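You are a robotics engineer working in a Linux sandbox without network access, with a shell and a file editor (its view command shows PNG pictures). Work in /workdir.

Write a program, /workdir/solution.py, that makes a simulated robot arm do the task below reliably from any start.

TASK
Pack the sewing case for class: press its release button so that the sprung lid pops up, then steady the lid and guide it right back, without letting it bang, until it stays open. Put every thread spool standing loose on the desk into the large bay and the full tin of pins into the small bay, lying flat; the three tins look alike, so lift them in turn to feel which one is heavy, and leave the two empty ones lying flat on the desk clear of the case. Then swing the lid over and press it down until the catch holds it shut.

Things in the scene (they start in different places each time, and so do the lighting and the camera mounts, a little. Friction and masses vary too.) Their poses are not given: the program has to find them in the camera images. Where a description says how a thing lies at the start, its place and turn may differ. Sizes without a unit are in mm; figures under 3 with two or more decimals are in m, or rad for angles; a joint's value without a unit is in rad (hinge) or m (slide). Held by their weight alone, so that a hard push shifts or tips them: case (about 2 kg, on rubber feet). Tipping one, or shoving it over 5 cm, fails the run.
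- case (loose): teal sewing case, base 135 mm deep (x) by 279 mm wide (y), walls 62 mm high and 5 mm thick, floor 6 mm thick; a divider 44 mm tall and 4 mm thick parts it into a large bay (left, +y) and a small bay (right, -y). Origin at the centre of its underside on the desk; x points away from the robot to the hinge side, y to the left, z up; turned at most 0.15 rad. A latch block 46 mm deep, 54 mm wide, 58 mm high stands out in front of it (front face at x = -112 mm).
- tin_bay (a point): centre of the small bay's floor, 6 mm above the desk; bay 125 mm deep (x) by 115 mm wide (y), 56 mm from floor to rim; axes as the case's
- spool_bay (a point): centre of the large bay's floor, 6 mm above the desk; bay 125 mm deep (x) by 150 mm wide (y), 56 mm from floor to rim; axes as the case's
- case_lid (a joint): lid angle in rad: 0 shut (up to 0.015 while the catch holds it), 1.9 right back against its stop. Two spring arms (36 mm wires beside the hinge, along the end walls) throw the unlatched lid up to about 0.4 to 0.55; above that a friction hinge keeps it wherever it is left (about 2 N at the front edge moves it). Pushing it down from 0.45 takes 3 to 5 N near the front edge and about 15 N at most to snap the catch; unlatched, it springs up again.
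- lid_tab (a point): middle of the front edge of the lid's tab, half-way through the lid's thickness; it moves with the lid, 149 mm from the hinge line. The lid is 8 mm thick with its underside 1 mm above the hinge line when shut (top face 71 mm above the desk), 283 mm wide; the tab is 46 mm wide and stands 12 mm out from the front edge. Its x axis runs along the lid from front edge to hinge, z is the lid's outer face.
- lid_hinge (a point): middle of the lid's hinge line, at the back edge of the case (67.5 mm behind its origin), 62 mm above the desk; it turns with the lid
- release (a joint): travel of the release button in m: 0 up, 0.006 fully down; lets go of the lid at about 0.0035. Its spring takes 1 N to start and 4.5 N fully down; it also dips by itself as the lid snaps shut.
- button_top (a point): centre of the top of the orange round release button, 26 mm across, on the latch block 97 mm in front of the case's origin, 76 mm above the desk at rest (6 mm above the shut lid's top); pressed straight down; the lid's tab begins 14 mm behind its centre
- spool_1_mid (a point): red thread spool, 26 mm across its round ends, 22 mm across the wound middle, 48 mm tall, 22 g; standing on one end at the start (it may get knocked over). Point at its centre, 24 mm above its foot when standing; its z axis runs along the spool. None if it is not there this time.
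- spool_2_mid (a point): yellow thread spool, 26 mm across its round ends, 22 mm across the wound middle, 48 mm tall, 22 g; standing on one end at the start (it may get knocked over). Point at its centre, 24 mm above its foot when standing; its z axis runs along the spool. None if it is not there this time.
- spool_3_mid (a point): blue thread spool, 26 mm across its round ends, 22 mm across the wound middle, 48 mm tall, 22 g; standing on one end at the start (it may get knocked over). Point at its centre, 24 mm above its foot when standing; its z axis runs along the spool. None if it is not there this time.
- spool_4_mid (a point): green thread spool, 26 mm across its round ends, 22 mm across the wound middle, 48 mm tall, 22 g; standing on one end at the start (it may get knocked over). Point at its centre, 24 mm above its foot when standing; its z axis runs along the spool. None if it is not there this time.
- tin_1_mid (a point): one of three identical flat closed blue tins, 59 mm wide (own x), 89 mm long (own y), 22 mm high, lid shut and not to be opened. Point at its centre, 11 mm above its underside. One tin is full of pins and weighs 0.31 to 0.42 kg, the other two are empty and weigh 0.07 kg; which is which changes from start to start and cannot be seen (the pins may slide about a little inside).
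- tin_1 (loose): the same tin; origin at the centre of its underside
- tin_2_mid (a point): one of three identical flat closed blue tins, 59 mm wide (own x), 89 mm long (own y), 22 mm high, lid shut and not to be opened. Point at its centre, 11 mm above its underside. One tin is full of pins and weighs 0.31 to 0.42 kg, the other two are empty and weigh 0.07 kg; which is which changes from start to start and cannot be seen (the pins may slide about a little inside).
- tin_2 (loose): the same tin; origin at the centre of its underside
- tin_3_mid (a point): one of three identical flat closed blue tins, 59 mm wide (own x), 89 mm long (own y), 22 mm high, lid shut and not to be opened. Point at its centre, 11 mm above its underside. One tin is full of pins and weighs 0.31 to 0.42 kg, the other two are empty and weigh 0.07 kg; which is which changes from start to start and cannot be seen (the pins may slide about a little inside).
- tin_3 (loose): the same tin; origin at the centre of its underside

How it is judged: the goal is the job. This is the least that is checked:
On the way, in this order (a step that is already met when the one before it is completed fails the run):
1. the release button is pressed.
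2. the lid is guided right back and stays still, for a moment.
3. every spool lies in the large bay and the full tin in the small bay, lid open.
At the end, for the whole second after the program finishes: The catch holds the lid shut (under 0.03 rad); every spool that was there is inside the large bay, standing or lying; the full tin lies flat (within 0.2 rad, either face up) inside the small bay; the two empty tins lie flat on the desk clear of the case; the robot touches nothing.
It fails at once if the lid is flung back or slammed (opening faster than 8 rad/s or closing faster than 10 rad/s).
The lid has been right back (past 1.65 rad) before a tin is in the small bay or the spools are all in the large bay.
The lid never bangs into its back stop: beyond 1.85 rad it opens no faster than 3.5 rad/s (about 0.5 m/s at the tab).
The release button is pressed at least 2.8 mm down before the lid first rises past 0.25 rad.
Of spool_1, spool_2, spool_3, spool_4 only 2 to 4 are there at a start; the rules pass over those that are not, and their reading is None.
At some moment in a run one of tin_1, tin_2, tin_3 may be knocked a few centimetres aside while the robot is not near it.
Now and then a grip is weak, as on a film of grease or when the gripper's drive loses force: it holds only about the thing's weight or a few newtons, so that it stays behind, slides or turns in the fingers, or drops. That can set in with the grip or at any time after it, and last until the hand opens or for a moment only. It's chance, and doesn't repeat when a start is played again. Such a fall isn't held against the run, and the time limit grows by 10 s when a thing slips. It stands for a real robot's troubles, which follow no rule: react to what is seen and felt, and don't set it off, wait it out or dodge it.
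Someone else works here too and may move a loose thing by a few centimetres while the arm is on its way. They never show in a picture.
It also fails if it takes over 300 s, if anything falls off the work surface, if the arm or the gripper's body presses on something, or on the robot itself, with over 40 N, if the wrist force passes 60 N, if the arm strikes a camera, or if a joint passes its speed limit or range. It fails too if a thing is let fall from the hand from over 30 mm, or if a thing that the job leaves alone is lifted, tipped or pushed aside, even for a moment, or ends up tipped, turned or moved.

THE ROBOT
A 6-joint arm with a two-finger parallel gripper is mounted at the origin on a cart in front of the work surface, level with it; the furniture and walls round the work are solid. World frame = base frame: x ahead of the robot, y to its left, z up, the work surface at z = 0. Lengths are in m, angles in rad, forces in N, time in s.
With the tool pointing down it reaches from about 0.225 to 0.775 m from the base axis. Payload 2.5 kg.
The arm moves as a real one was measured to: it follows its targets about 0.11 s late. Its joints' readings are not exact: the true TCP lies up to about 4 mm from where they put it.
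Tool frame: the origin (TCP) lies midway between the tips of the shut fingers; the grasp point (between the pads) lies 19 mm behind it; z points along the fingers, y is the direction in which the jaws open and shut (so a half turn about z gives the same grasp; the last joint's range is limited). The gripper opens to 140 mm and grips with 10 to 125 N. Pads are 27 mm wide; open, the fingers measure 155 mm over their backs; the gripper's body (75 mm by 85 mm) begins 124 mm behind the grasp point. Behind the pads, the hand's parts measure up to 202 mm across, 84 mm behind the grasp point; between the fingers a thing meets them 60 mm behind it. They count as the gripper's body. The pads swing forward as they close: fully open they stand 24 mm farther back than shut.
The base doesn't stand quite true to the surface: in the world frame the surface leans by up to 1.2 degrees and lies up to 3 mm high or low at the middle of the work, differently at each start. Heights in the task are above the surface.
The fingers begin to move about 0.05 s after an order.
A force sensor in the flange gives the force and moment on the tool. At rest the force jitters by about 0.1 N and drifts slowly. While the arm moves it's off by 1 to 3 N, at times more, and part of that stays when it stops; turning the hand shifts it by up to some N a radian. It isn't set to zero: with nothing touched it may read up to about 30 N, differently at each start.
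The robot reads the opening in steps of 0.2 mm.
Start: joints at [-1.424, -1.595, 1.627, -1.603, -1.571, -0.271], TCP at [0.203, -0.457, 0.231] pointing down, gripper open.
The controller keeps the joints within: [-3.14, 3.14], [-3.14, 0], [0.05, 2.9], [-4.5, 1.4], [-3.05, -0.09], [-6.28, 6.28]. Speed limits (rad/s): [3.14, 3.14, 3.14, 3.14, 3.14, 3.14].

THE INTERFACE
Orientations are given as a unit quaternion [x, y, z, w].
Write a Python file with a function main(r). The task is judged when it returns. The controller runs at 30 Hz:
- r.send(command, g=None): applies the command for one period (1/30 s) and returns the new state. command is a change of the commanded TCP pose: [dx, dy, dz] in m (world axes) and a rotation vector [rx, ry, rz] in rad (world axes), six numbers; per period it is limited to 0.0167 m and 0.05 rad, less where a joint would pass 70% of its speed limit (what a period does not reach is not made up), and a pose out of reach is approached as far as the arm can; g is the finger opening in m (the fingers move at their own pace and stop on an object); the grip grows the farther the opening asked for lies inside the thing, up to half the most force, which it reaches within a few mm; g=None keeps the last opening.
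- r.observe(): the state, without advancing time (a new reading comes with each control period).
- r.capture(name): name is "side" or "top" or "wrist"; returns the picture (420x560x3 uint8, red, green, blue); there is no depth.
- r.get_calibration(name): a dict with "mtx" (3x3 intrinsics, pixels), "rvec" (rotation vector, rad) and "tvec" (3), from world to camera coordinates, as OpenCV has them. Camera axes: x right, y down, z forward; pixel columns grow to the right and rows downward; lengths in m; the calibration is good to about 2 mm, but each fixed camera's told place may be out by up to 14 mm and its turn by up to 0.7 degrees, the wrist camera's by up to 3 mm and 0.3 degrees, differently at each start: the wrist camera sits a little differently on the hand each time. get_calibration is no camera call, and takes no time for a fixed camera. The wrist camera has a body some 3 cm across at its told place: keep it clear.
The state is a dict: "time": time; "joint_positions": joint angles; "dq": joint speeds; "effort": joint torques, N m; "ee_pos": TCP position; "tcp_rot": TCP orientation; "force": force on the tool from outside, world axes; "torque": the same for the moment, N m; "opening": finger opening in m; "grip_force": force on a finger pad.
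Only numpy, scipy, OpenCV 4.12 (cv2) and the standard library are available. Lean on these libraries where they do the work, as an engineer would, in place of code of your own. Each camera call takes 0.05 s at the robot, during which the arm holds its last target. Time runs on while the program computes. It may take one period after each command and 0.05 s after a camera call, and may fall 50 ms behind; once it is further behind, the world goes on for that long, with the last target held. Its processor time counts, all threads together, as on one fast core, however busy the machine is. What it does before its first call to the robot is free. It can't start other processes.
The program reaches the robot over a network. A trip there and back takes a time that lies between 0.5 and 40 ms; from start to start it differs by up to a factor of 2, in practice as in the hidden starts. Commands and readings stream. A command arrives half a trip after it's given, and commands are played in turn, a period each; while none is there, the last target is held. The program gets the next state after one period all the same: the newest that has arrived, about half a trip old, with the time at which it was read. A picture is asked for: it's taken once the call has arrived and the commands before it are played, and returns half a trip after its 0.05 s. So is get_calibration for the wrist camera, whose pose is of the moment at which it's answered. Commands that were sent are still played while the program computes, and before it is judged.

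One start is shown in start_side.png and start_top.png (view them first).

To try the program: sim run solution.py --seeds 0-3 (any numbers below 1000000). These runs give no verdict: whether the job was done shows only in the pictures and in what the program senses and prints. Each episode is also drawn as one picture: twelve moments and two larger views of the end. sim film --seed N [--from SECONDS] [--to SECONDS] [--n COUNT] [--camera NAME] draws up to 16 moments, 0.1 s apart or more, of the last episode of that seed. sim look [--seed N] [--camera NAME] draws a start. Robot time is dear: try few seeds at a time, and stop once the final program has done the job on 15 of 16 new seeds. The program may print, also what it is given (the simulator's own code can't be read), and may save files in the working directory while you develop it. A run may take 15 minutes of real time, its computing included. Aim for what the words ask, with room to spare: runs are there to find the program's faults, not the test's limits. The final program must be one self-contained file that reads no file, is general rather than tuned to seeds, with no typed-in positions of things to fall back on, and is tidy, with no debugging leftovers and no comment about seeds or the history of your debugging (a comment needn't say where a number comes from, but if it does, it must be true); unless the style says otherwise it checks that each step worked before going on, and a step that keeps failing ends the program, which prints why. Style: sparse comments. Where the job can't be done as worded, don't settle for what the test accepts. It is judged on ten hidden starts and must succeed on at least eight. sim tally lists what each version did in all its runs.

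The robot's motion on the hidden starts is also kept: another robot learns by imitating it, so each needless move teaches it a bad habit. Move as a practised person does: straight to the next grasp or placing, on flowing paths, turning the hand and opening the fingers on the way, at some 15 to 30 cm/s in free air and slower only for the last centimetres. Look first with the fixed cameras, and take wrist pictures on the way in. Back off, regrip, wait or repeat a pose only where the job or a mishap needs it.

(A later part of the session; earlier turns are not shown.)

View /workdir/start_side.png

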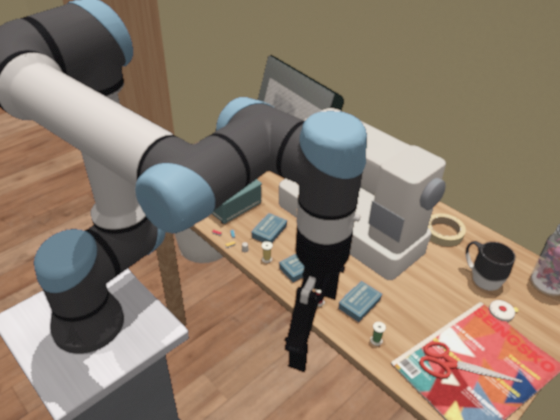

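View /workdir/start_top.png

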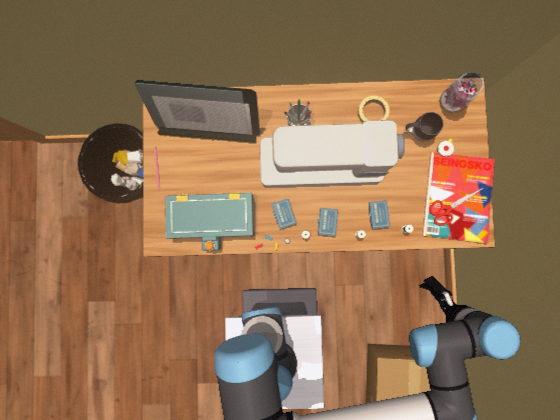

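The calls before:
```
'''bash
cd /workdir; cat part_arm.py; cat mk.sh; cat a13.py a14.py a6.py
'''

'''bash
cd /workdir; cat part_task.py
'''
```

```text


# ---------------------------------------------------------------- moving

def tool_rotation(yaw):
    """Fingers down; at yaw 0 they open along y and the camera is on the robot's side."""
    return Rotation.from_euler("xz", (np.pi, np.pi + yaw))


def main_joints(path, yaws):
    """Base, elbow and last joint along a path with the tool down, each up to a constant."""
    radius = np.hypot(path[:, 0], path[:, 1])
    base = np.arctan2(path[:, 1], path[:, 0]) - np.arcsin(0.1333 / radius)
    span = np.hypot(np.sqrt(radius ** 2 - 0.1333 ** 2) - 0.1, path[:, 2] + 0.181)
    return np.c_[base, 2 * np.arccos(np.minimum(span / 0.8172, 1)), base - yaws]


def rounded(points, blend):
    """A dense path through the points, with its corners rounded off."""
    points = [p for i, p in enumerate(points) if i == 0 or np.linalg.norm(p - points[i - 1]) > 1e-5]
    path = [points[0]]
    t = np.linspace(0, 1, 14)[:, None]
    for i in range(1, len(points) - 1):
        before, after = points[i - 1] - points[i], points[i + 1] - points[i]
        a = before * min(1 if i == 1 else 0.5, blend / np.linalg.norm(before))
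        b = after * min(1 if i == len(points) - 2 else 0.5, blend / np.linalg.norm(after))
        path.extend(points[i] + (1 - t) ** 2 * a + t ** 2 * b)
    path = np.array(path + [points[-1]])
    arc = np.r_[0, np.cumsum(np.linalg.norm(np.diff(path, axis=0), axis=1))]
    even = np.linspace(0, arc[-1], max(int(arc[-1] / 0.001), 4))
    return np.column_stack([np.interp(even, arc, c) for c in path.T]), even


class Arm:
    ACCELERATION = 0.8
    BUMP = 18.0

    def __init__(self, robot):
        self.robot = robot
        self.state = robot.observe()
        self.pos = np.array(self.state["ee_pos"], float)
        self.rot = Rotation.from_quat(self.state["tcp_rot"])
        x_axis = self.rot.as_matrix()[:, 0]
        self.yaw = np.arctan2(-x_axis[1], -x_axis[0])
        self.speed, self.velocity = 0.0, np.zeros(3)
        self.states = deque([self.state], maxlen=12)
        self.free_force = np.array(self.state["force"], float)
        self.cameras = {name: self.calibration(name) for name in ("top", "wrist")}
        self.gains = {name: np.ones(3) for name in self.cameras}
        mtx, rot, centre = self.cameras["wrist"]
        tool = self.rot.as_matrix()
        self.cameras["wrist"] = mtx, rot @ tool, (centre - self.pos) @ tool

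    def calibration(self, name):
        c = self.robot.get_calibration(name)
        rot = cv2.Rodrigues(np.array(c["rvec"], float))[0]
        return np.array(c["mtx"], float), rot, -rot.T @ np.ravel(c["tvec"])

    @property
    def at(self):
        return np.array(self.state["ee_pos"], float)

    def mean(self, key, samples):
        return np.mean([state[key] for state in list(self.states)[-samples:]], axis=0)

    def push(self):
        """The force on the hand beyond what it reads in free air."""
        return self.state["force"] - self.free_force

    def tare(self, samples=8):
        self.free_force = self.mean("force", samples)

    def look(self, name):
        before = self.robot.observe()
        image = self.robot.capture(name)
        after = self.state = self.robot.observe()
        mtx, rot, centre = self.cameras[name]
        if name == "wrist":
            # The picture dates from the start of the 0.05 s that the call takes.
            share = 1 - 0.05 / max(after["time"] - before["time"], 0.05)
            tool = Rotation.from_quat([before["tcp_rot"], after["tcp_rot"]])
            tool = tool.mean([1 - share, share]).as_matrix()
            origin = (1 - share) * np.array(before["ee_pos"]) + share * self.at
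            rot, centre = rot @ tool.T, origin + tool @ centre
        view = View(image, mtx, rot, centre)
        view.balance(self.gains[name])
        return view

    def step(self, pos, yaw, opening=None):
        rot = tool_rotation(yaw)
        shift = pos - self.pos
        shift *= min(1, 0.016 / (np.linalg.norm(shift) + 1e-9))
        self.state = self.robot.send(np.r_[shift, (rot * self.rot.inv()).as_rotvec()], opening)
        self.pos, self.rot, self.yaw, self.velocity = self.pos + shift, rot, yaw, shift / DT
        self.states.append(self.state)

    def hold(self, seconds, opening=None, until=None):
        self.speed = 0.0
        for _ in range(round(seconds / DT)):
            self.step(self.pos, self.yaw, opening)
            if until and until():
                return

    def relax(self):
        """Take the target back to where the hand is, which ends a push."""
        target, self.speed = self.at + 0.0003 * UP, 0.0
        while np.linalg.norm(target - self.pos) > 1e-6:
            self.step(target, self.yaw)

    def brake(self):
        velocity = self.velocity
        for share in np.linspace(1, 0, int(np.linalg.norm(velocity) / 0.07) + 2)[1:]:
            self.step(self.pos + share * velocity * DT, self.yaw)
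        self.speed = 0.0

    def move(self, points, yaw=None, speed=0.28, end_speed=0.0, creep=(), blend=0.06,
             opening=None, late=0.0, turning=(0.0, 1.0), stop=None, bump=BUMP):
        """Flow through the points; returns False if stop() or a bump ended the move early.

        creep lists (length, speed) of slow last stretches. The fingers go to the opening after
        the length late, and the hand turns to the yaw within the given shares of the path.
        """
        path, arc = rounded([self.pos] + [np.asarray(p, float) for p in points], blend)
        ds = max(arc[1], 1e-7)
        share = np.clip((arc / (arc[-1] + 1e-9) - turning[0]) / (turning[1] - turning[0]), 0, 1)
        yaws = self.yaw + (0 if yaw is None else yaw - self.yaw) * share ** 2 * (3 - 2 * share)

        bend = np.linalg.norm(np.gradient(np.gradient(path, axis=0), axis=0), axis=1) / ds ** 2
        rates = np.abs(np.gradient(np.c_[main_joints(path, yaws), 1.45 * yaws], axis=0)).max(1) / ds
        limit = np.minimum(np.minimum(speed, 1.85 / (rates + 1e-6)), np.sqrt(1.2 / (bend + 1e-6)))
        for length, slow in creep:
            limit = np.where(arc >= arc[-1] - length, np.minimum(limit, slow), limit)
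        limit[0], limit[-1] = min(limit[0], self.speed), min(limit[-1], end_speed)
        ramp = 2 * self.ACCELERATION * arc
        square = np.minimum.accumulate(limit ** 2 - ramp) + ramp
        square = np.minimum.accumulate((square + ramp)[::-1])[::-1] - ramp
        v = np.sqrt(np.maximum(square, 1e-8))
        times = np.r_[0, np.cumsum(2 * ds / (v[1:] + v[:-1]))]

        for t in np.linspace(0, times[-1], int(np.ceil(times[-1] / DT)) + 1)[1:]:
            pos = np.array([np.interp(t, times, c) for c in path.T])
            self.step(pos, np.interp(t, times, yaws), opening if np.interp(t, times, arc) >= late else None)
            push = np.linalg.norm(self.push())
            if push > bump:
                self.relax()
                return False
            if stop and stop():
                self.speed = 0.0
                return False
            if push < 6 and np.linalg.norm(self.velocity) > 0.05:
                self.free_force += 0.08 * self.push()
        self.speed = v[-1]
        return True
cat part_vision.py part_arm.py part_task.py > solution.py; cat solution.py part_rec.py > dev.py
from a6 import *
import glob
area=(0.5,0),(0.275,0.775)
for f in sorted(glob.glob('d/??????.pkl')):
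    log,V=load(f[2:8]); v=V[0]; c=find_shut_case(v,*area); v.balance(white_balance(v,c)); print(find_machine(v,*area),end=' ')
_,A=load('203592'); print()
for i in [*range(1,9),*range(11,27)]:
    v=View(cv2.imread(f'pics/look_{i}.png')[...,::-1].copy(),A[0].mtx,A[0].rot,A[0].centre)
    c=find_shut_case(v,*area); v.balance(white_balance(v,c)); print(find_machine(v,*area),len(find_flat_tins(v,*area,0)),len(find_standing_spools(v,*area,0)),end=' ')
# upper body of the machine, from wrist pictures
_,V=load('d73697'); v=V[14]
im=cv2.resize(v.image[...,::-1],None,fx=2,fy=2)
for z,col in ((.05,(0,0,255)),(.2,(255,0,0))):
  for x in (.58,.6,.62,.64):
    for y in (.06,.04,.02,0,-.02,-.04): cv2.circle(im,np.int32(2*v.project(np.array([x,y,z]))),2,col,-1)
cv2.imwrite('m.png',im)
from a6 import *
import glob,old
area=(0.5,0),(0.275,0.775); bad=[]; T=[];T2=[]; d=[]
def cmp(tag,v,c,h):
    t=time.time(); a=find_standing_spools(v,c,h,0); T.append(time.time()-t); b=old.find_standing_spools(v,c,h,0)
    for A,B,col in ((a,b,(0,200,0)),(b,a,(0,0,255))):
        for s in A:
            m=min([apart(s.xy,q.xy) for q in B]+[1]); 
            if m<.003: d.append(m)
            else:
                im=cv2.resize(Plan(v,s.xy,.035,.048,.001).image[...,::-1],None,fx=2,fy=2); cv2.putText(im,tag,(2,12),0,.4,col); cv2.circle(im,(70,70),26,col); bad.append(im)
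    t=time.time(); a=find_flat_tins(v,c,h,0); T2.append(time.time()-t); b=old.find_flat_tins(v,c,h,0)
    if len(a)!=len(b): print(tag,'tins',np.round(a,3).tolist(),len(b),round(T2[-1],3))
for f in sorted(glob.glob('d/??????.pkl')):
    log,V=load(f[2:8])
    for k,v in enumerate(V[:26]):
        cmp(f'{f[2:8]} {k}',v,*((v.centre[:2]+(.07,0),(.12,.16)) if v.centre[2]<.6 else ((.48,-.1),(.2,.5))))
_,A=load('203592')
for i in [*range(1,9),*range(11,27)]:
    v=View(cv2.imread(f'pics/look_{i}.png')[...,::-1].copy(),A[0].mtx,A[0].rot,A[0].centre)
    c=find_shut_case(v,*area); v.balance(white_balance(v,c)); cmp(f'look{i}',v,*area)
print(len(d)//2,np.mean(d),max(T),np.median(T),max(T2),np.median(T2),len(bad))
bad=bad[:96]
while len(bad)%12: bad.append(bad[0]*0)
cv2.imwrite('m.png',np.vstack([np.hstack(bad[i:i+12]) for i in range(0,len(bad),12)]))
import pickle,time
from solution import *
np.set_printoptions(precision=4,suppress=True,linewidth=170)
def load(k):
    log,vs=pickle.load(open(f'd/{k}.pkl','rb')); return log,[View(*v[2:]) for v in vs]
if __name__=='__main__':
  _,A=load('203592'); _,B=load('464177')
  area=(0.5,0),(0.275,0.775); ims=[]
  for i in [*range(1,9),*range(11,27)]:
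    v=View(cv2.imread(f'pics/look_{i}.png')[...,::-1].copy(),A[0].mtx,A[0].rot,A[0].centre); t=time.time()
    c=find_shut_case(v,*area); h=white_balance(v,c); v.balance(h); ts=find_flat_tins(v,*area,0); sp=[s for s in find_standing_spools(v,*area,0)]
    ly=[s for s in find_lying_spools(v,*area,0)]
    print(i,c,h,len(ts),len(sp),[(s.xy.round(2).tolist(),round(sum(m.mean() for m in threads(Plan(v,s.xy,.025,.013,.002).image)),2)) for s in ly],round(time.time()-t,3))
    im=cv2.resize(v.image[...,::-1],None,fx=2,fy=2)
    for p in ts[:3]: cv2.polylines(im,[np.int32(2*v.project(tin_parts(p)[0][[1,3,7,5]])+.5)],True,(255,0,255))
    for s in sp: cv2.circle(im,np.int32(2*v.project(np.r_[s.xy,.048])+.5),12,(0,0,0))
    ims.append(im[350:530,440:980])
  cv2.imwrite('m.png',np.vstack([np.hstack(ims[i:i+3]) for i in range(0,24,3)]))
  for V,case in ((A,np.array([.5105,.2066,.0025,-.13])),(B,np.array([.4867,.261,.0017,-.125]))):
    g=white_balance(V[1],case); print('g',g)
    for k,v in enumerate(V):
        if v.centre[2]<.6:
            v.balance(g)
            c=v.centre[:2]+(.06,0)
            print(k,[s.xy for s in find_standing_spools(v,c,(.14,.22),0)],[(s.xy,round(s.axis,2)) for s in find_lying_spools(v,c,(.14,.22),0)],find_flat_tins(v,c,(.14,.22),0))
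  p=Plan(B[17],(.41,-.19),.05,.0156,.0015); print(list(p.rectangles(opened(threads(p.image)[2],4),1e-4))); print(np.array(hsv(p.colours([(.408,y) for y in np.arange(-.23,-.15,.003)])))[:,0].T)
```

```text


# ---------------------------------------------------------------- the job

class Desk:
    """The desk's plane, estimated from what the hand has touched and seen."""

    def __init__(self, middle):
        self.middle = middle
        self.rows = list(np.diag(1 / np.array([0.004, 0.012, 0.012])))
        self.values = [0.0] * 3
        self.plane = np.zeros(3)

    def terms(self, xy):
        return np.r_[1, xy[:2] - self.middle]

    def z(self, xy):
        return self.terms(xy) @ self.plane

    def above(self, xy, height):
        return np.r_[xy[:2], self.z(xy) + height]

    def learn(self, xy, z, error, relative_to=None):
        terms = self.terms(xy) - (0 if relative_to is None else self.terms(relative_to))
        self.rows.append(terms / error)
        self.values.append(z / error)
        self.plane = np.linalg.lstsq(np.array(self.rows), np.array(self.values), rcond=None)[0]


class Tin:
    def __init__(self, pose):
        self.pose, self.weight = pose, None

    @property
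    def full(self):
        return self.weight is not None and self.weight > (EMPTY_WEIGHT + FULL_WEIGHT) / 2


class Job:
    PASSING = 0.06  # speed at which a wrist picture is taken on the way in
    MACHINE_MARGIN = np.array([-0.05, 0.06])
    LID_END = -0.19  # the case's y beyond which the hand is past the open lid

    def __init__(self, robot):
        self.arm = Arm(robot)
        self.first_top = self.last_top = view = self.arm.look("top")
        self.arm.hold(0.1)
        self.empty_hand_effort = self.arm.mean("effort", 4)[3]

        area = (np.mean(REACH), 0), (np.ptp(REACH) / 2, REACH[1])
        self.case = find_shut_case(view, *area)
        if self.case is None:
            raise Failure("the case is not in the top picture")
        self.lid = 0.0
        self.arm.gains["top"] = white_balance(view, self.case)
        view.balance(self.arm.gains["top"])
        self.machine = find_machine(view, *area)
        self.tins = [Tin(pose) for pose in find_flat_tins(view, *area, 0)[:3]]
        self.spools = [s for s in find_standing_spools(view, *area, 0) if np.hypot(*s.xy) < REACH[1]]
        if len(self.tins) < 3 or not self.spools:
            raise Failure(f"only {len(self.tins)} tins and {len(self.spools)} spools are in the top picture")
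        self.spool_count = self.unpacked = len(self.spools)
        self.taken = []  # points in the large bay that spools take up, in the case's frame

        places = np.array([self.case[:2]] + [t.pose[:2] for t in self.tins] + [s.xy for s in self.spools])
        self.area = (places.min(0) + places.max(0)) / 2, np.ptp(places, axis=0) / 2 + (0.12, 0.16)
        self.desk = Desk(self.area[0])
        self.seen_case_z = 0.0

    def run(self):
        self.open_case()
        self.stow_spools()
        self.stow_full_tin()
        self.shut_case()

    # ------------------------------------------------------------ keeping track

    def at_case(self, point):
        p = to_world(self.case, point)
        return self.desk.above(p, point[2])

    def ground(self, xy):
        local = to_local(self.case, xy)
        return self.desk.z(xy) + FLOOR * (in_bay(TIN_BAY, local) or in_bay(SPOOL_BAY, local))

    def under(self, spool):
        """Height of what a spool rests on, which after a fall may be a tin."""
        half = (TIN_LENGTH / 2, TIN_WIDTH / 2)
        on_tin = spool.axis is not None and any(np.all(np.abs(to_local(t.pose, spool.xy)) < half) for t in self.tins)
        return self.ground(spool.xy) + TIN_HEIGHT * on_tin

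    def track_case(self, view, search=0.055, height_error=1e-5):
        """Update the case's pose from a wrist picture; returns whether it was seen."""
        pose, agreed = fit_outline(view, lambda p: case_parts(p, self.lid), self.case,
                                   (0.02, 0.02, height_error, 0.15), search)
        seen = agreed > 0.25 and abs(pose[2]) < 0.018
        if seen:
            self.case = pose
        return seen

    def correct_top_camera(self, view, case):
        """Shift the top camera so that its picture of the shut case agrees with the wrist camera's."""
        pose, agreed = fit_outline(view, lambda p: case_parts(p, 0), case, (0.02, 0.02, 1e-5, 0.02), 0.045)
        if agreed > 0.25:
            shift = np.r_[case[:2] - pose[:2], 0]
            mtx, rot, centre = self.arm.cameras["top"]
            self.first_top.centre = centre + shift
            self.arm.cameras["top"] = mtx, rot, centre + shift
            self.machine += shift[:2]
            for tin in self.tins:
                tin.pose[:3] += shift

    def loose_spools(self, view, centre, half, close_up=True):
        standing = find_standing_spools(view, centre, half, self.desk.z(centre))
        lying = [s for s in find_lying_spools(view, centre, half, self.under(Spool(centre[:2], 0)))
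                 if all(apart(s.xy, other.xy) > 0.024 for other in standing) and not self.gaudy(s.xy)]
        if close_up and apart(centre, self.at_case(np.r_[TIN_BAY.centre, 0])) < 0.06 + np.max(half):
            standing += [s for s in find_spools_in_bay(view, self.case, TIN_BAY, self.desk.z(self.case) + FLOOR)
                         if all(apart(s.xy, other.xy) > 0.04 for other in lying)]
        return [s for s in standing + lying if not in_bay(SPOOL_BAY, to_local(self.case, s.xy), 0.003)]

    def note_spools(self, seen, gone=None):
        self.spools = seen + [s for s in self.spools
                              if s is not gone and all(apart(s.xy, other.xy) > 0.025 for other in seen)]

    def gaudy(self, xy):
        """Whether a place had the colours of thread from the start, as print has."""
        red, _, green, blue = threads(Plan(self.first_top, xy, 0.025, 0.013, 0.002).image)
        return np.mean(red | green | blue) > 0.2

    def survey(self):
        view = self.last_top = self.arm.look("top")
        self.spools = self.loose_spools(view, *self.area, close_up=False)
        for pose in find_flat_tins(view, *self.area, 0)[:3]:
            nearest = min(self.tins, key=lambda t: apart(t.pose, pose))
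            if apart(nearest.pose, pose) < 0.08:
                nearest.pose = pose

    def look_wide(self, xy):
        """After a mishap: a wrist picture from high above a place."""
        arm = self.arm
        points = [self.desk.above(arm.pos, max(0.11, arm.pos[2])), self.desk.above(self.in_the_open(xy), 0.18)]
        arm.move(round_corner(points, np.zeros(4), self.machine + self.MACHINE_MARGIN),
                 yaw=0, opening=0.085, late=self.rise_to_clear(), turning=(0.4, 1), bump=35)
        arm.hold(0.2)
        arm.tare(4)
        return arm.look("wrist")

    def step_aside(self):
        """After a mishap: draw the arm out of the top camera's way and survey."""
        arm = self.arm
        arm.move([self.desk.above(arm.pos, 0.18), self.at_case((-0.2, 0.08, 0.18))], yaw=0, bump=40)
        arm.hold(0.2)
        self.survey()

    # ------------------------------------------------------------ paths and grasps

    def in_the_open(self, xy):
        """The place, drawn forward if it is too near the open lid or the sewing machine."""
        x, y = to_local(self.case, xy)
        x, y, _ = to_world(self.case, (min(x, 0.03) if y > self.LID_END else x, y, 0))
        corner = self.machine + self.MACHINE_MARGIN
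        return np.array([min(x, corner[0]) if y < corner[1] + 0.015 else x, y])

    def rise_to_clear(self):
        """How far the hand must rise before the fingers may spread."""
        return max(0.0, self.desk.z(self.arm.pos) + 0.078 - self.arm.pos[2])

    def route(self, xy, height, lid_limit=0.04):
        """Up, across in front of the open lid and the sewing machine, and down to a height above a place."""
        start, cruise = self.arm.pos, height + 0.02
        if apart(start, xy) < 0.08 and start[2] > self.desk.z(start) + height - 0.01:
            return [self.desk.above(xy, height)]
        begin = start if start[2] > self.desk.z(start) + cruise else self.desk.above(start, cruise)
        points = round_corner([begin, self.desk.above(xy, cruise)], np.zeros(4), self.machine + self.MACHINE_MARGIN)
        return round_corner(points, self.case, (lid_limit, self.LID_END)) + [self.desk.above(xy, height)]

    def choose_grasp(self, view, xy, z, shape, options):
        """Of the options (yaw, width, shift along the pads), the grasp with the most room for the fingers."""
        walls = np.vstack([outline(*SPOOL_BAY), outline(*TIN_BAY), outline(0, (0.0675, 0.1395)),
                           outline((-0.09, 0), (0.022, 0.027))])
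        walls = to_world(self.case, np.c_[walls, np.zeros(len(walls))])[:, :2]
        lid = to_world(self.case, [(0.085, y, 0) for y in np.linspace(-0.14, 0.14, 40)])[:, :2]
        tall = np.vstack([lid, outline(self.machine + (0.1, -0.25), (0.09, 0.23))])
        known = case_parts(self.case, self.lid) + [shape]
        if z > self.desk.z(xy) + 0.015:
            known += [tin_parts(t.pose)[0] for t in self.tins]
        points = np.vstack([find_obstacles(view, xy, z + 0.02, known), walls[np.hypot(*(walls - xy).T) < 0.09]])
        ranked = []
        for (yaw, width, shift), play in itertools.product(options, (0.013, 0.009, 0.005)):
            at, half = xy + shift * turn(yaw)[:2, 0], width / 2 + play
            room = min(clearance(points, at, yaw, (PAD_HALF, half + FINGER_THICKNESS)),
                       clearance(tall, at, yaw, (0.02, half + 0.035)) + 0.004, play, 0.009)
            score = room + 0.1 * play - 0.005 * abs(yaw - options[0][0]) - 0.15 * abs(shift)
            ranked.append((score, Grasp(at, yaw, width, 2 * half, room)))
        return max(ranked, key=lambda r: r[0])[1]

    def spool_grasp(self, view, spool, yaw):
        z = self.under(spool)
        if spool.axis is None:
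            angles = np.linspace(0, 2 * np.pi, 12, endpoint=False)
            shape = [np.r_[spool.xy + 0.0145 * turn(a)[:2, 0], z + h] for a in angles for h in (0, SPOOL_HEIGHT)]
            options = [(a, SPOOL_WIDTH, 0) for a in (yaw, *np.linspace(-1.2, 1.2, 9))]
        else:
            shape = to_world(np.r_[spool.xy, z, spool.axis], block(SPOOL_HEIGHT, SPOOL_WIDTH, SPOOL_WIDTH))
            options = [(spool.axis, SPOOL_WIDTH, s) for s in (0, -0.008, 0.008)]
            options += [(wrap_half(spool.axis + np.pi / 2), SPOOL_HEIGHT, s) for s in (0, -0.006, 0.006)]
        return self.choose_grasp(view, spool.xy, z, np.array(shape), options)

    def reach_down(self, grasp, z):
        """Bring the open fingers down round a thing, feeling the way where there is little room."""
        arm = self.arm
        end = np.r_[grasp.xy, z]
        creep = (0.012, 0.06) if grasp.room > 0.003 else (0.065, 0.035)
        top = np.r_[grasp.xy, max(arm.pos[2] - 0.022, end[2] + 0.01)]
        share = np.linalg.norm(top - arm.pos) / (np.linalg.norm(top - arm.pos) + top[2] - end[2])
        if arm.move([top, end], yaw=grasp.yaw, speed=0.15, creep=[creep], blend=0.015,
                    opening=grasp.opening, turning=(0, share), bump=8):
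            return True
        if arm.pos[2] < end[2] + 0.005:
            arm.move([arm.pos + 0.004 * UP], bump=40)
            return True
        return False

    def close_on(self, grasp):
        arm = self.arm
        arm.hold(0.6, grasp.width - 0.016, until=lambda: arm.state["grip_force"] > 40)
        arm.hold(0.07)
        return not self.lost(grasp) and arm.state["opening"] < grasp.width + 0.005

    def lost(self, grasp):
        return self.arm.state["opening"] < grasp.width - 0.013

    def weak(self):
        return self.arm.state["grip_force"] < 15

    def set_down(self, grasp, point, slide):
        """Lower what is held, which may have slid by the length slide; returns whether it was felt to land."""
        arm = self.arm
        arm.tare()
        end = point - 0.008 * UP
        top = np.r_[end[:2], max(arm.pos[2] - 0.008, end[2] + 0.005)]
        ended = arm.move([top, end], speed=0.15, creep=[(slide + 0.008, 0.035), (0.013, 0.02)], blend=0.006,
                         bump=6, stop=lambda: self.lost(grasp))
        return not ended and not self.lost(grasp)

    def release(self, opening):
        self.arm.hold(0.4, opening, until=lambda: self.arm.state["opening"] > opening - 0.002)

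    def let_go_again(self, grasp, start):
        print("The grip is weak; gripping again.")
        self.arm.move([start], speed=0.05, bump=8)
        self.release(grasp.opening)

    def back_off(self, grasp):
        print("No hold; backing off.")
        self.release(grasp.opening)
        self.arm.move([self.desk.above(self.arm.pos, 0.09)], end_speed=0.1, bump=40)

    # ------------------------------------------------------------ the lid

    def approach_button(self):
        """Move above the button and look at the case; returns a top picture of the same moment."""
        arm = self.arm
        for _ in range(3):
            expected = self.case
            arm.move(self.route(self.at_case(BUTTON + (0.008, 0, 0)), BUTTON[2] + 0.062), yaw=self.case[3],
                     opening=0, end_speed=self.PASSING, bump=40)
            arm.tare()
            view, top = arm.look("wrist"), arm.look("top")
            if self.track_case(view, search=0.08, height_error=0.005) and apart(self.case, expected) < 0.055:
                self.seen_case_z = self.case[2]
                arm.gains["wrist"] *= white_balance(view, self.case)
                return top
        raise Failure("the case is not in the wrist picture")

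    def open_case(self):
        arm = self.arm
        top, shut = self.approach_button(), self.case
        for _ in range(4):
            if self.lid < 0.2 and not self.press_button():
                top, shut = self.approach_button(), self.case
                continue
            self.guide_lid_back()
            self.lid = LID_STOP
            arm.hold(0.1)
            view = arm.look("wrist")
            self.track_case(view)
            self.lid = find_lid_angle(view, self.case)
            print(f"The lid stands at {self.lid:.2f} rad.")
            if self.lid > 1.74:
                self.correct_top_camera(top, shut)
                return
            front = self.at_case(BUTTON + (-0.007, 0, 0.06))
            arm.move([np.r_[front[:2], arm.pos[2]], front], blend=0.03)
        raise Failure(f"the lid does not stay open (at {self.lid:.2f} rad)")

    def press_button(self):
        arm = self.arm
        spot = self.at_case(BUTTON + (-0.007, 0, 0))
        spot[2] = self.seen_case_z + BUTTON[2]
        if arm.move([spot + 0.025 * UP, spot - 0.014 * UP], yaw=self.case[3], turning=(0, 0.5), speed=0.15,
                    creep=[(0.02, 0.035), (0.014, 0.016)], blend=0.015, bump=9):
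            return False
        if abs(arm.pos[2] + BUTTON_TRAVEL - spot[2]) > 0.008:
            return False
        self.desk.learn(spot, arm.pos[2] + BUTTON_TRAVEL - BUTTON[2], 0.001)
        self.lid = 0.45
        return True

    def guide_lid_back(self):
        """Carry the lid's front edge round on the side of the shut fingers."""
        def tip(angle):
            # The fingers rise a little faster than the edge, so that friction helps to lift it.
            overlap = np.interp(angle, (0.4, 1.3), (0.026, 0.012))
            edge = on_lid((-LID_RADIUS, LID_HOLD_Y, LID_UNDER), angle) - overlap * UP
            face = on_lid((overlap - LID_RADIUS, LID_HOLD_Y, LID_UNDER), angle)
            return self.at_case((edge if angle < np.pi / 2 else face) - (PAD_HALF, 0, 0))

        arm = self.arm
        angles = np.linspace(max(self.lid - 0.12, 0.4), LID_STOP - 0.03, 20)
        before = tip(angles[0]) - turn(self.case[3]) @ (0.008, 0, 0)
        arm.move([np.r_[arm.pos[:2], before[2]], before], speed=0.15, end_speed=0.05, blend=0.015, bump=35)
        arm.move([tip(a) for a in angles], speed=0.15, creep=[(0.015, 0.05)], bump=14,
                 stop=lambda: apart(arm.pos, tip(angles[-1])) < 0.012 and arm.push()[0] < -6)

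    def shut_case(self):
        def tip(angle):
            face = on_lid((0.011 - LID_RADIUS, LID_HOLD_Y, LID_OVER), angle)
            face[0] = max(face[0], on_lid((-LID_RADIUS, 0, LID_OVER), angle)[0])
            return self.at_case(face + (PAD_HALF, 0, 0))

        arm = self.arm
        for _ in range(4):
            start = LID_STOP if self.lid > 1.5 else self.lid + 0.15
            behind = tip(start) + turn(self.case[3]) @ (0.01 * np.sin(start), 0, 0)
            top = self.at_case(on_lid((-LID_RADIUS, LID_HOLD_Y, LID_UNDER), min(start, np.pi / 2)) + (-0.02, 0, 0.028))
            points = ([top] if start > 1.2 else []) + [np.r_[behind[:2], top[2]], behind]
            angles = np.linspace(start - 0.08, 0.09, 24)
            arm.move(points, yaw=self.case[3], speed=0.22, end_speed=0.06, blend=0.025, opening=0)
            if arm.move([tip(a) for a in angles], speed=0.16, end_speed=0.02):
                shut = tip(0)
                arm.move([shut - 0.004 * UP], speed=0.02, creep=[(0.009, 0.011)], bump=24,
                         stop=lambda: arm.push()[2] > 12 and arm.at[2] < shut[2] + 0.001)
                arm.relax()
            arm.move([np.r_[arm.pos[:2], max(arm.pos[2] + 0.02, tip(0)[2] + 0.095)]], speed=0.2, bump=45)
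            view = arm.look("wrist")
            self.lid = 0.0
            self.track_case(view)
            self.lid = find_lid_angle(view, self.case)
            if self.lid < 0.15:
                return
        raise Failure(f"the catch does not hold the lid (at {self.lid:.2f} rad)")

    # ------------------------------------------------------------ the spools

    def stow_spools(self):
        self.survey()
        mishaps = 0
        while self.spools or self.unpacked > 0:
            if not self.spools:
                self.find_missing_spool()
            elif self.stow_spool(min(self.spools, key=lambda s: apart(s.xy, self.case))):
                self.unpacked -= 1
                self.survey()
            else:
                mishaps += 1
                if mishaps > 7:
                    raise Failure("a spool cannot be got into its bay")
        print(f"All {self.spool_count} spools are in the large bay.")

    def find_missing_spool(self):
        # Each bay is looked at from above the other, so that the thread of a standing spool shows.
        for y in (0.07, -0.09):
            self.look_for_spools(self.at_case((0.01, y, 0)))
            if self.spools or self.unpacked <= 0:
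                return
        self.step_aside()
        if not self.spools:
            raise Failure("a spool is lost: it is neither on the desk nor in the case")

    def stow_spool(self, spool):
        arm = self.arm
        spool, grasp = self.approach_spool(spool)
        if spool is None:
            return False
        ground, height = self.under(spool), (0.027 if spool.axis is None else 0.005)
        if not (self.reach_down(grasp, ground + height) and self.close_on(grasp)):
            self.back_off(grasp)
            return False
        start = arm.pos
        half = ((SPOOL_WIDTH if spool.axis is None else SPOOL_WIDTH + SPOOL_HEIGHT - grasp.width) / 2, grasp.width / 2)

        def on_ground():
            return arm.at[2] < start[2] + 0.012

        for _ in range(4):
            slot = self.free_slot(half)
            if not arm.move(self.route(self.at_case(np.r_[slot, 0]), height + 0.072), yaw=self.case[3],
                            turning=(0.15, 0.9), end_speed=self.PASSING, blend=0.04,
                            stop=lambda: self.lost(grasp) or (self.weak() and on_ground())):
                if self.lost(grasp) or not on_ground():
                    break
                self.let_go_again(grasp, start)
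                if not self.close_on(grasp):
                    break
                continue
            self.track_case(arm.look("wrist"))
            rest = self.at_case(np.r_[slot, FLOOR + start[2] - ground])
            touched = self.set_down(grasp, rest, slide=0.02)
            if self.lost(grasp):
                break
            self.taken.append(outline(slot, half))
            early = arm.pos[2] - rest[2]
            if early < 0.018:
                if touched and abs(early) < 0.009:
                    self.desk.learn(rest, self.desk.z(rest) - self.desk.z(start) + early, 0.0025, relative_to=start)
                self.release(grasp.width + 0.014)
                return True
            arm.move([self.desk.above(arm.pos, height + 0.08)], bump=40)
        self.recover_spool(spool, grasp, start)
        return False

    def approach_spool(self, spool):
        """Move above a spool and look at it; returns it with its grasp, or None twice."""
        arm = self.arm
        grasp = self.spool_grasp(self.last_top, spool, 0.0)
        for _ in range(3):
            arm.move(self.route(spool.xy, 0.108), yaw=grasp.yaw, turning=(0.15, 1), end_speed=self.PASSING,
                     opening=grasp.width + 0.026, late=self.rise_to_clear())
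            view = arm.look("wrist")
            near = self.loose_spools(view, spool.xy, 0.08)
            self.note_spools(near, gone=spool)
            if not near:
                break
            expected, spool = spool, min(near, key=lambda s: apart(s.xy, spool.xy))
            grasp = self.spool_grasp(view, spool, arm.yaw)
            if apart(spool.xy, expected.xy) < 0.025:
                return spool, grasp
        print("The spool is not where it was seen.")
        self.look_for_spools(spool.xy)
        return None, None

    def free_slot(self, half):
        """Where in the large bay, in the case's frame, to put a spool with the given footprint."""
        taken = np.vstack(self.taken + [outline(*SPOOL_BAY)])
        usual = [SPOOL_BAY.centre + (x, y) for x in (0.027, -0.027) for y in (0.031, -0.031)]
        others = [SPOOL_BAY.centre + (x, y) for x in np.linspace(-0.04, 0.04, 7) for y in np.linspace(-0.045, 0.045, 9)]
        reach = max(half[0], PAD_HALF), half[1] + 0.007 + FINGER_THICKNESS
        return max(usual + others, key=lambda slot: min(clearance(taken, slot, 0, reach), 0.007))

    def recover_spool(self, spool, grasp, start):
        arm = self.arm
        carried = apart(arm.at, start)
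        arm.brake()
        if not self.lost(grasp):
            self.put_back(grasp, start)
            return
        print("The spool slipped out of the fingers.")
        if carried > 0.03:
            self.note_spools([], gone=spool)
            self.look_for_spools(arm.at)

    def put_back(self, grasp, start):
        arm = self.arm
        print("The way is blocked; putting the thing back.")
        arm.move(self.route(start, 0.12, lid_limit=0.012), yaw=grasp.yaw, speed=0.2, end_speed=self.PASSING,
                 turning=(0.1, 0.8), blend=0.03, bump=35)
        self.set_down(grasp, start, slide=0.05)
        self.back_off(grasp)

    def look_for_spools(self, xy):
        view = self.look_wide(xy[:2] + (0.02, 0))
        if to_local(self.case, self.arm.pos)[1] > -0.14:
            self.track_case(view)
            self.recount(view)
        self.note_spools(self.loose_spools(view, self.arm.pos[:2] - (0.04, 0), (0.13, 0.24)))

    def recount(self, view):
        """Take stock of the large bay by the colours of thread in it."""
        z = self.desk.z(self.case) + 0.02
        plan = Plan(view, self.case, (0.09, 0.16), z, 0.0015)
        patches = [to_local(self.case, plan.points(opened(mask, 1))) for mask in threads(plan.image)]
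        patches = [p[in_bay(SPOOL_BAY, p)] for p in patches]
        patches = [p for p in patches if 25 < len(p) < 700]
        self.taken += [p[::3] + shift for p in patches for shift in ((0.004, 0), (-0.004, 0), (0, 0.004), (0, -0.004))]
        self.unpacked = min(self.unpacked, self.spool_count - len(patches))

    # ------------------------------------------------------------ the tins

    def stow_full_tin(self):
        for _ in range(10):
            if all(t.weight is not None and not t.full for t in self.tins):
                max(self.tins, key=lambda t: t.weight).weight = None
            tin = min(self.tins, key=lambda t: (not t.full, t.weight is not None, apart(t.pose, self.arm.pos)))
            grasp = self.approach_tin(tin)
            start = self.lift_tin(tin, grasp) if grasp else None
            if start is None:
                continue
            if not tin.full:
                self.set_down(grasp, start, slide=0.02)
                self.release(grasp.opening)
            elif self.carry_tin(tin, grasp, start):
                return
        raise Failure("the full tin cannot be got into its bay")

    def see_tin(self, view, tin, centre, half):
        """Update a tin's pose from a wrist picture; returns whether it is there."""
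        others = [t for t in self.tins if t is not tin]
        poses = [p for p in find_flat_tins(view, centre, half, self.ground(centre))
                 if all(apart(p, t.pose) > 0.055 for t in others)]
        if not poses:
            return False
        tin.pose = min(poses, key=lambda p: apart(p, tin.pose))
        offset = self.seen_case_z - self.desk.z(self.at_case(BUTTON))
        pose, agreed = fit_outline(view, tin_parts, tin.pose + (0, 0, offset, 0), (0.01, 0.01, 0.002, 0.1), 0,
                                   case_parts(self.case, self.lid))
        if agreed > 0.2 and abs(pose[2] - offset - self.desk.z(pose)) < 0.012:
            tin.pose = pose
            self.desk.learn(pose, pose[2] - offset, 0.0025)
        return True

    def approach_tin(self, tin):
        arm = self.arm
        for _ in range(3):
            expected = tin.pose
            arm.move(self.route(expected, 0.085), yaw=expected[3], turning=(0.15, 1), end_speed=self.PASSING,
                     opening=TIN_WIDTH + 0.026, late=self.rise_to_clear())
            view = arm.look("wrist")
            if not self.see_tin(view, tin, expected, 0.12):
                self.look_for_tin(tin, expected)
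            elif apart(tin.pose, expected) < 0.025:
                options = [(tin.pose[3], TIN_WIDTH, shift) for shift in (0, -0.008, 0.008)]
                return self.choose_grasp(view, tin.pose[:2], self.ground(tin.pose), tin_parts(tin.pose)[0], options)
        return None

    def look_for_tin(self, tin, xy):
        view = self.look_wide(xy[:2] + (0.02, 0))
        if not self.see_tin(view, tin, self.arm.pos[:2] - (0.03, 0), (0.14, 0.22)):
            raise Failure("a tin is not to be seen lying flat where it went")

    def lift_tin(self, tin, grasp):
        """Grasp a tin, lift it a little and weigh it; returns where the hand took it, or None."""
        arm = self.arm
        if self.reach_down(grasp, self.ground(tin.pose) + 0.003):
            start = arm.pos
            for _ in range(3):
                unloaded = arm.free_force[2]
                if not self.close_on(grasp):
                    break
                arm.move([start + 0.02 * UP], speed=0.1, bump=35, stop=self.weak)
                arm.hold(0.4 if tin.weight is None else 0.1, until=self.weak)
                if self.lost(grasp):
                    break
                if not self.weak():
                    if tin.weight is None:
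                        # The wrist joint carries the load on an arm of 0.1 m, and reads steadier than the sensor.
                        by_joint = (self.empty_hand_effort - arm.mean("effort", 5)[3]) / 0.1
                        tin.weight = 0.7 * by_joint + 0.3 * (unloaded - arm.mean("force", 7)[2])
                        print(f"This tin weighs {tin.weight:.1f} N.")
                    arm.tare(3)
                    return start
                self.let_go_again(grasp, start)
        self.back_off(grasp)
        return None

    def carry_tin(self, tin, grasp, start):
        """Take the lifted tin to the small bay; returns whether it then lies flat in it."""
        arm = self.arm
        height = start[2] - self.ground(start)
        middle = TIN_BAY.centre + ((grasp.xy - tin.pose[:2]) @ turn(grasp.yaw)[:2, 0], 0)
        early = None
        for _ in range(2):
            if not arm.move(self.route(self.at_case(np.r_[middle, 0]), height + 0.074, lid_limit=0.012),
                            yaw=self.case[3], turning=(0.15, 0.85), end_speed=self.PASSING, blend=0.03,
                            stop=lambda: self.lost(grasp)):
                break
            self.track_case(arm.look("wrist"))
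            rest = self.at_case(np.r_[middle, FLOOR + height])
            self.set_down(grasp, rest, slide=0.025)
            early = arm.pos[2] - rest[2]
            if early < 0.028 or self.lost(grasp):
                break

        felt_flat = False
        if self.lost(grasp):
            print("The tin slipped out of the fingers.")
            arm.brake()
            view = self.look_wide(arm.at[:2] + (0.02, 0))
        elif early is None or early > 0.04:
            self.put_back(grasp, start)
            return False
        else:
            felt_flat = abs(early) < 0.004
            self.release(TIN_WIDTH + 0.012)
            arm.move([self.desk.above(arm.pos, 0.115)], end_speed=0.08, bump=35)
            view = arm.look("wrist")
        tin.pose = np.r_[arm.pos, tin.pose[3]]
        if not self.see_tin(view, tin, arm.pos[:2] - (0.03, 0), (0.14, 0.22)):
            if felt_flat:
                return True
            self.look_for_tin(tin, arm.pos)
        return in_bay(TIN_BAY, to_local(self.case, tin_parts(tin.pose)[0]), 0.005).all()


def main(r):
    try:
        Job(r).run()
    except Failure as failure:
        print("Stopped:", failure)
    else:
        print("The case is packed and shut.")
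```

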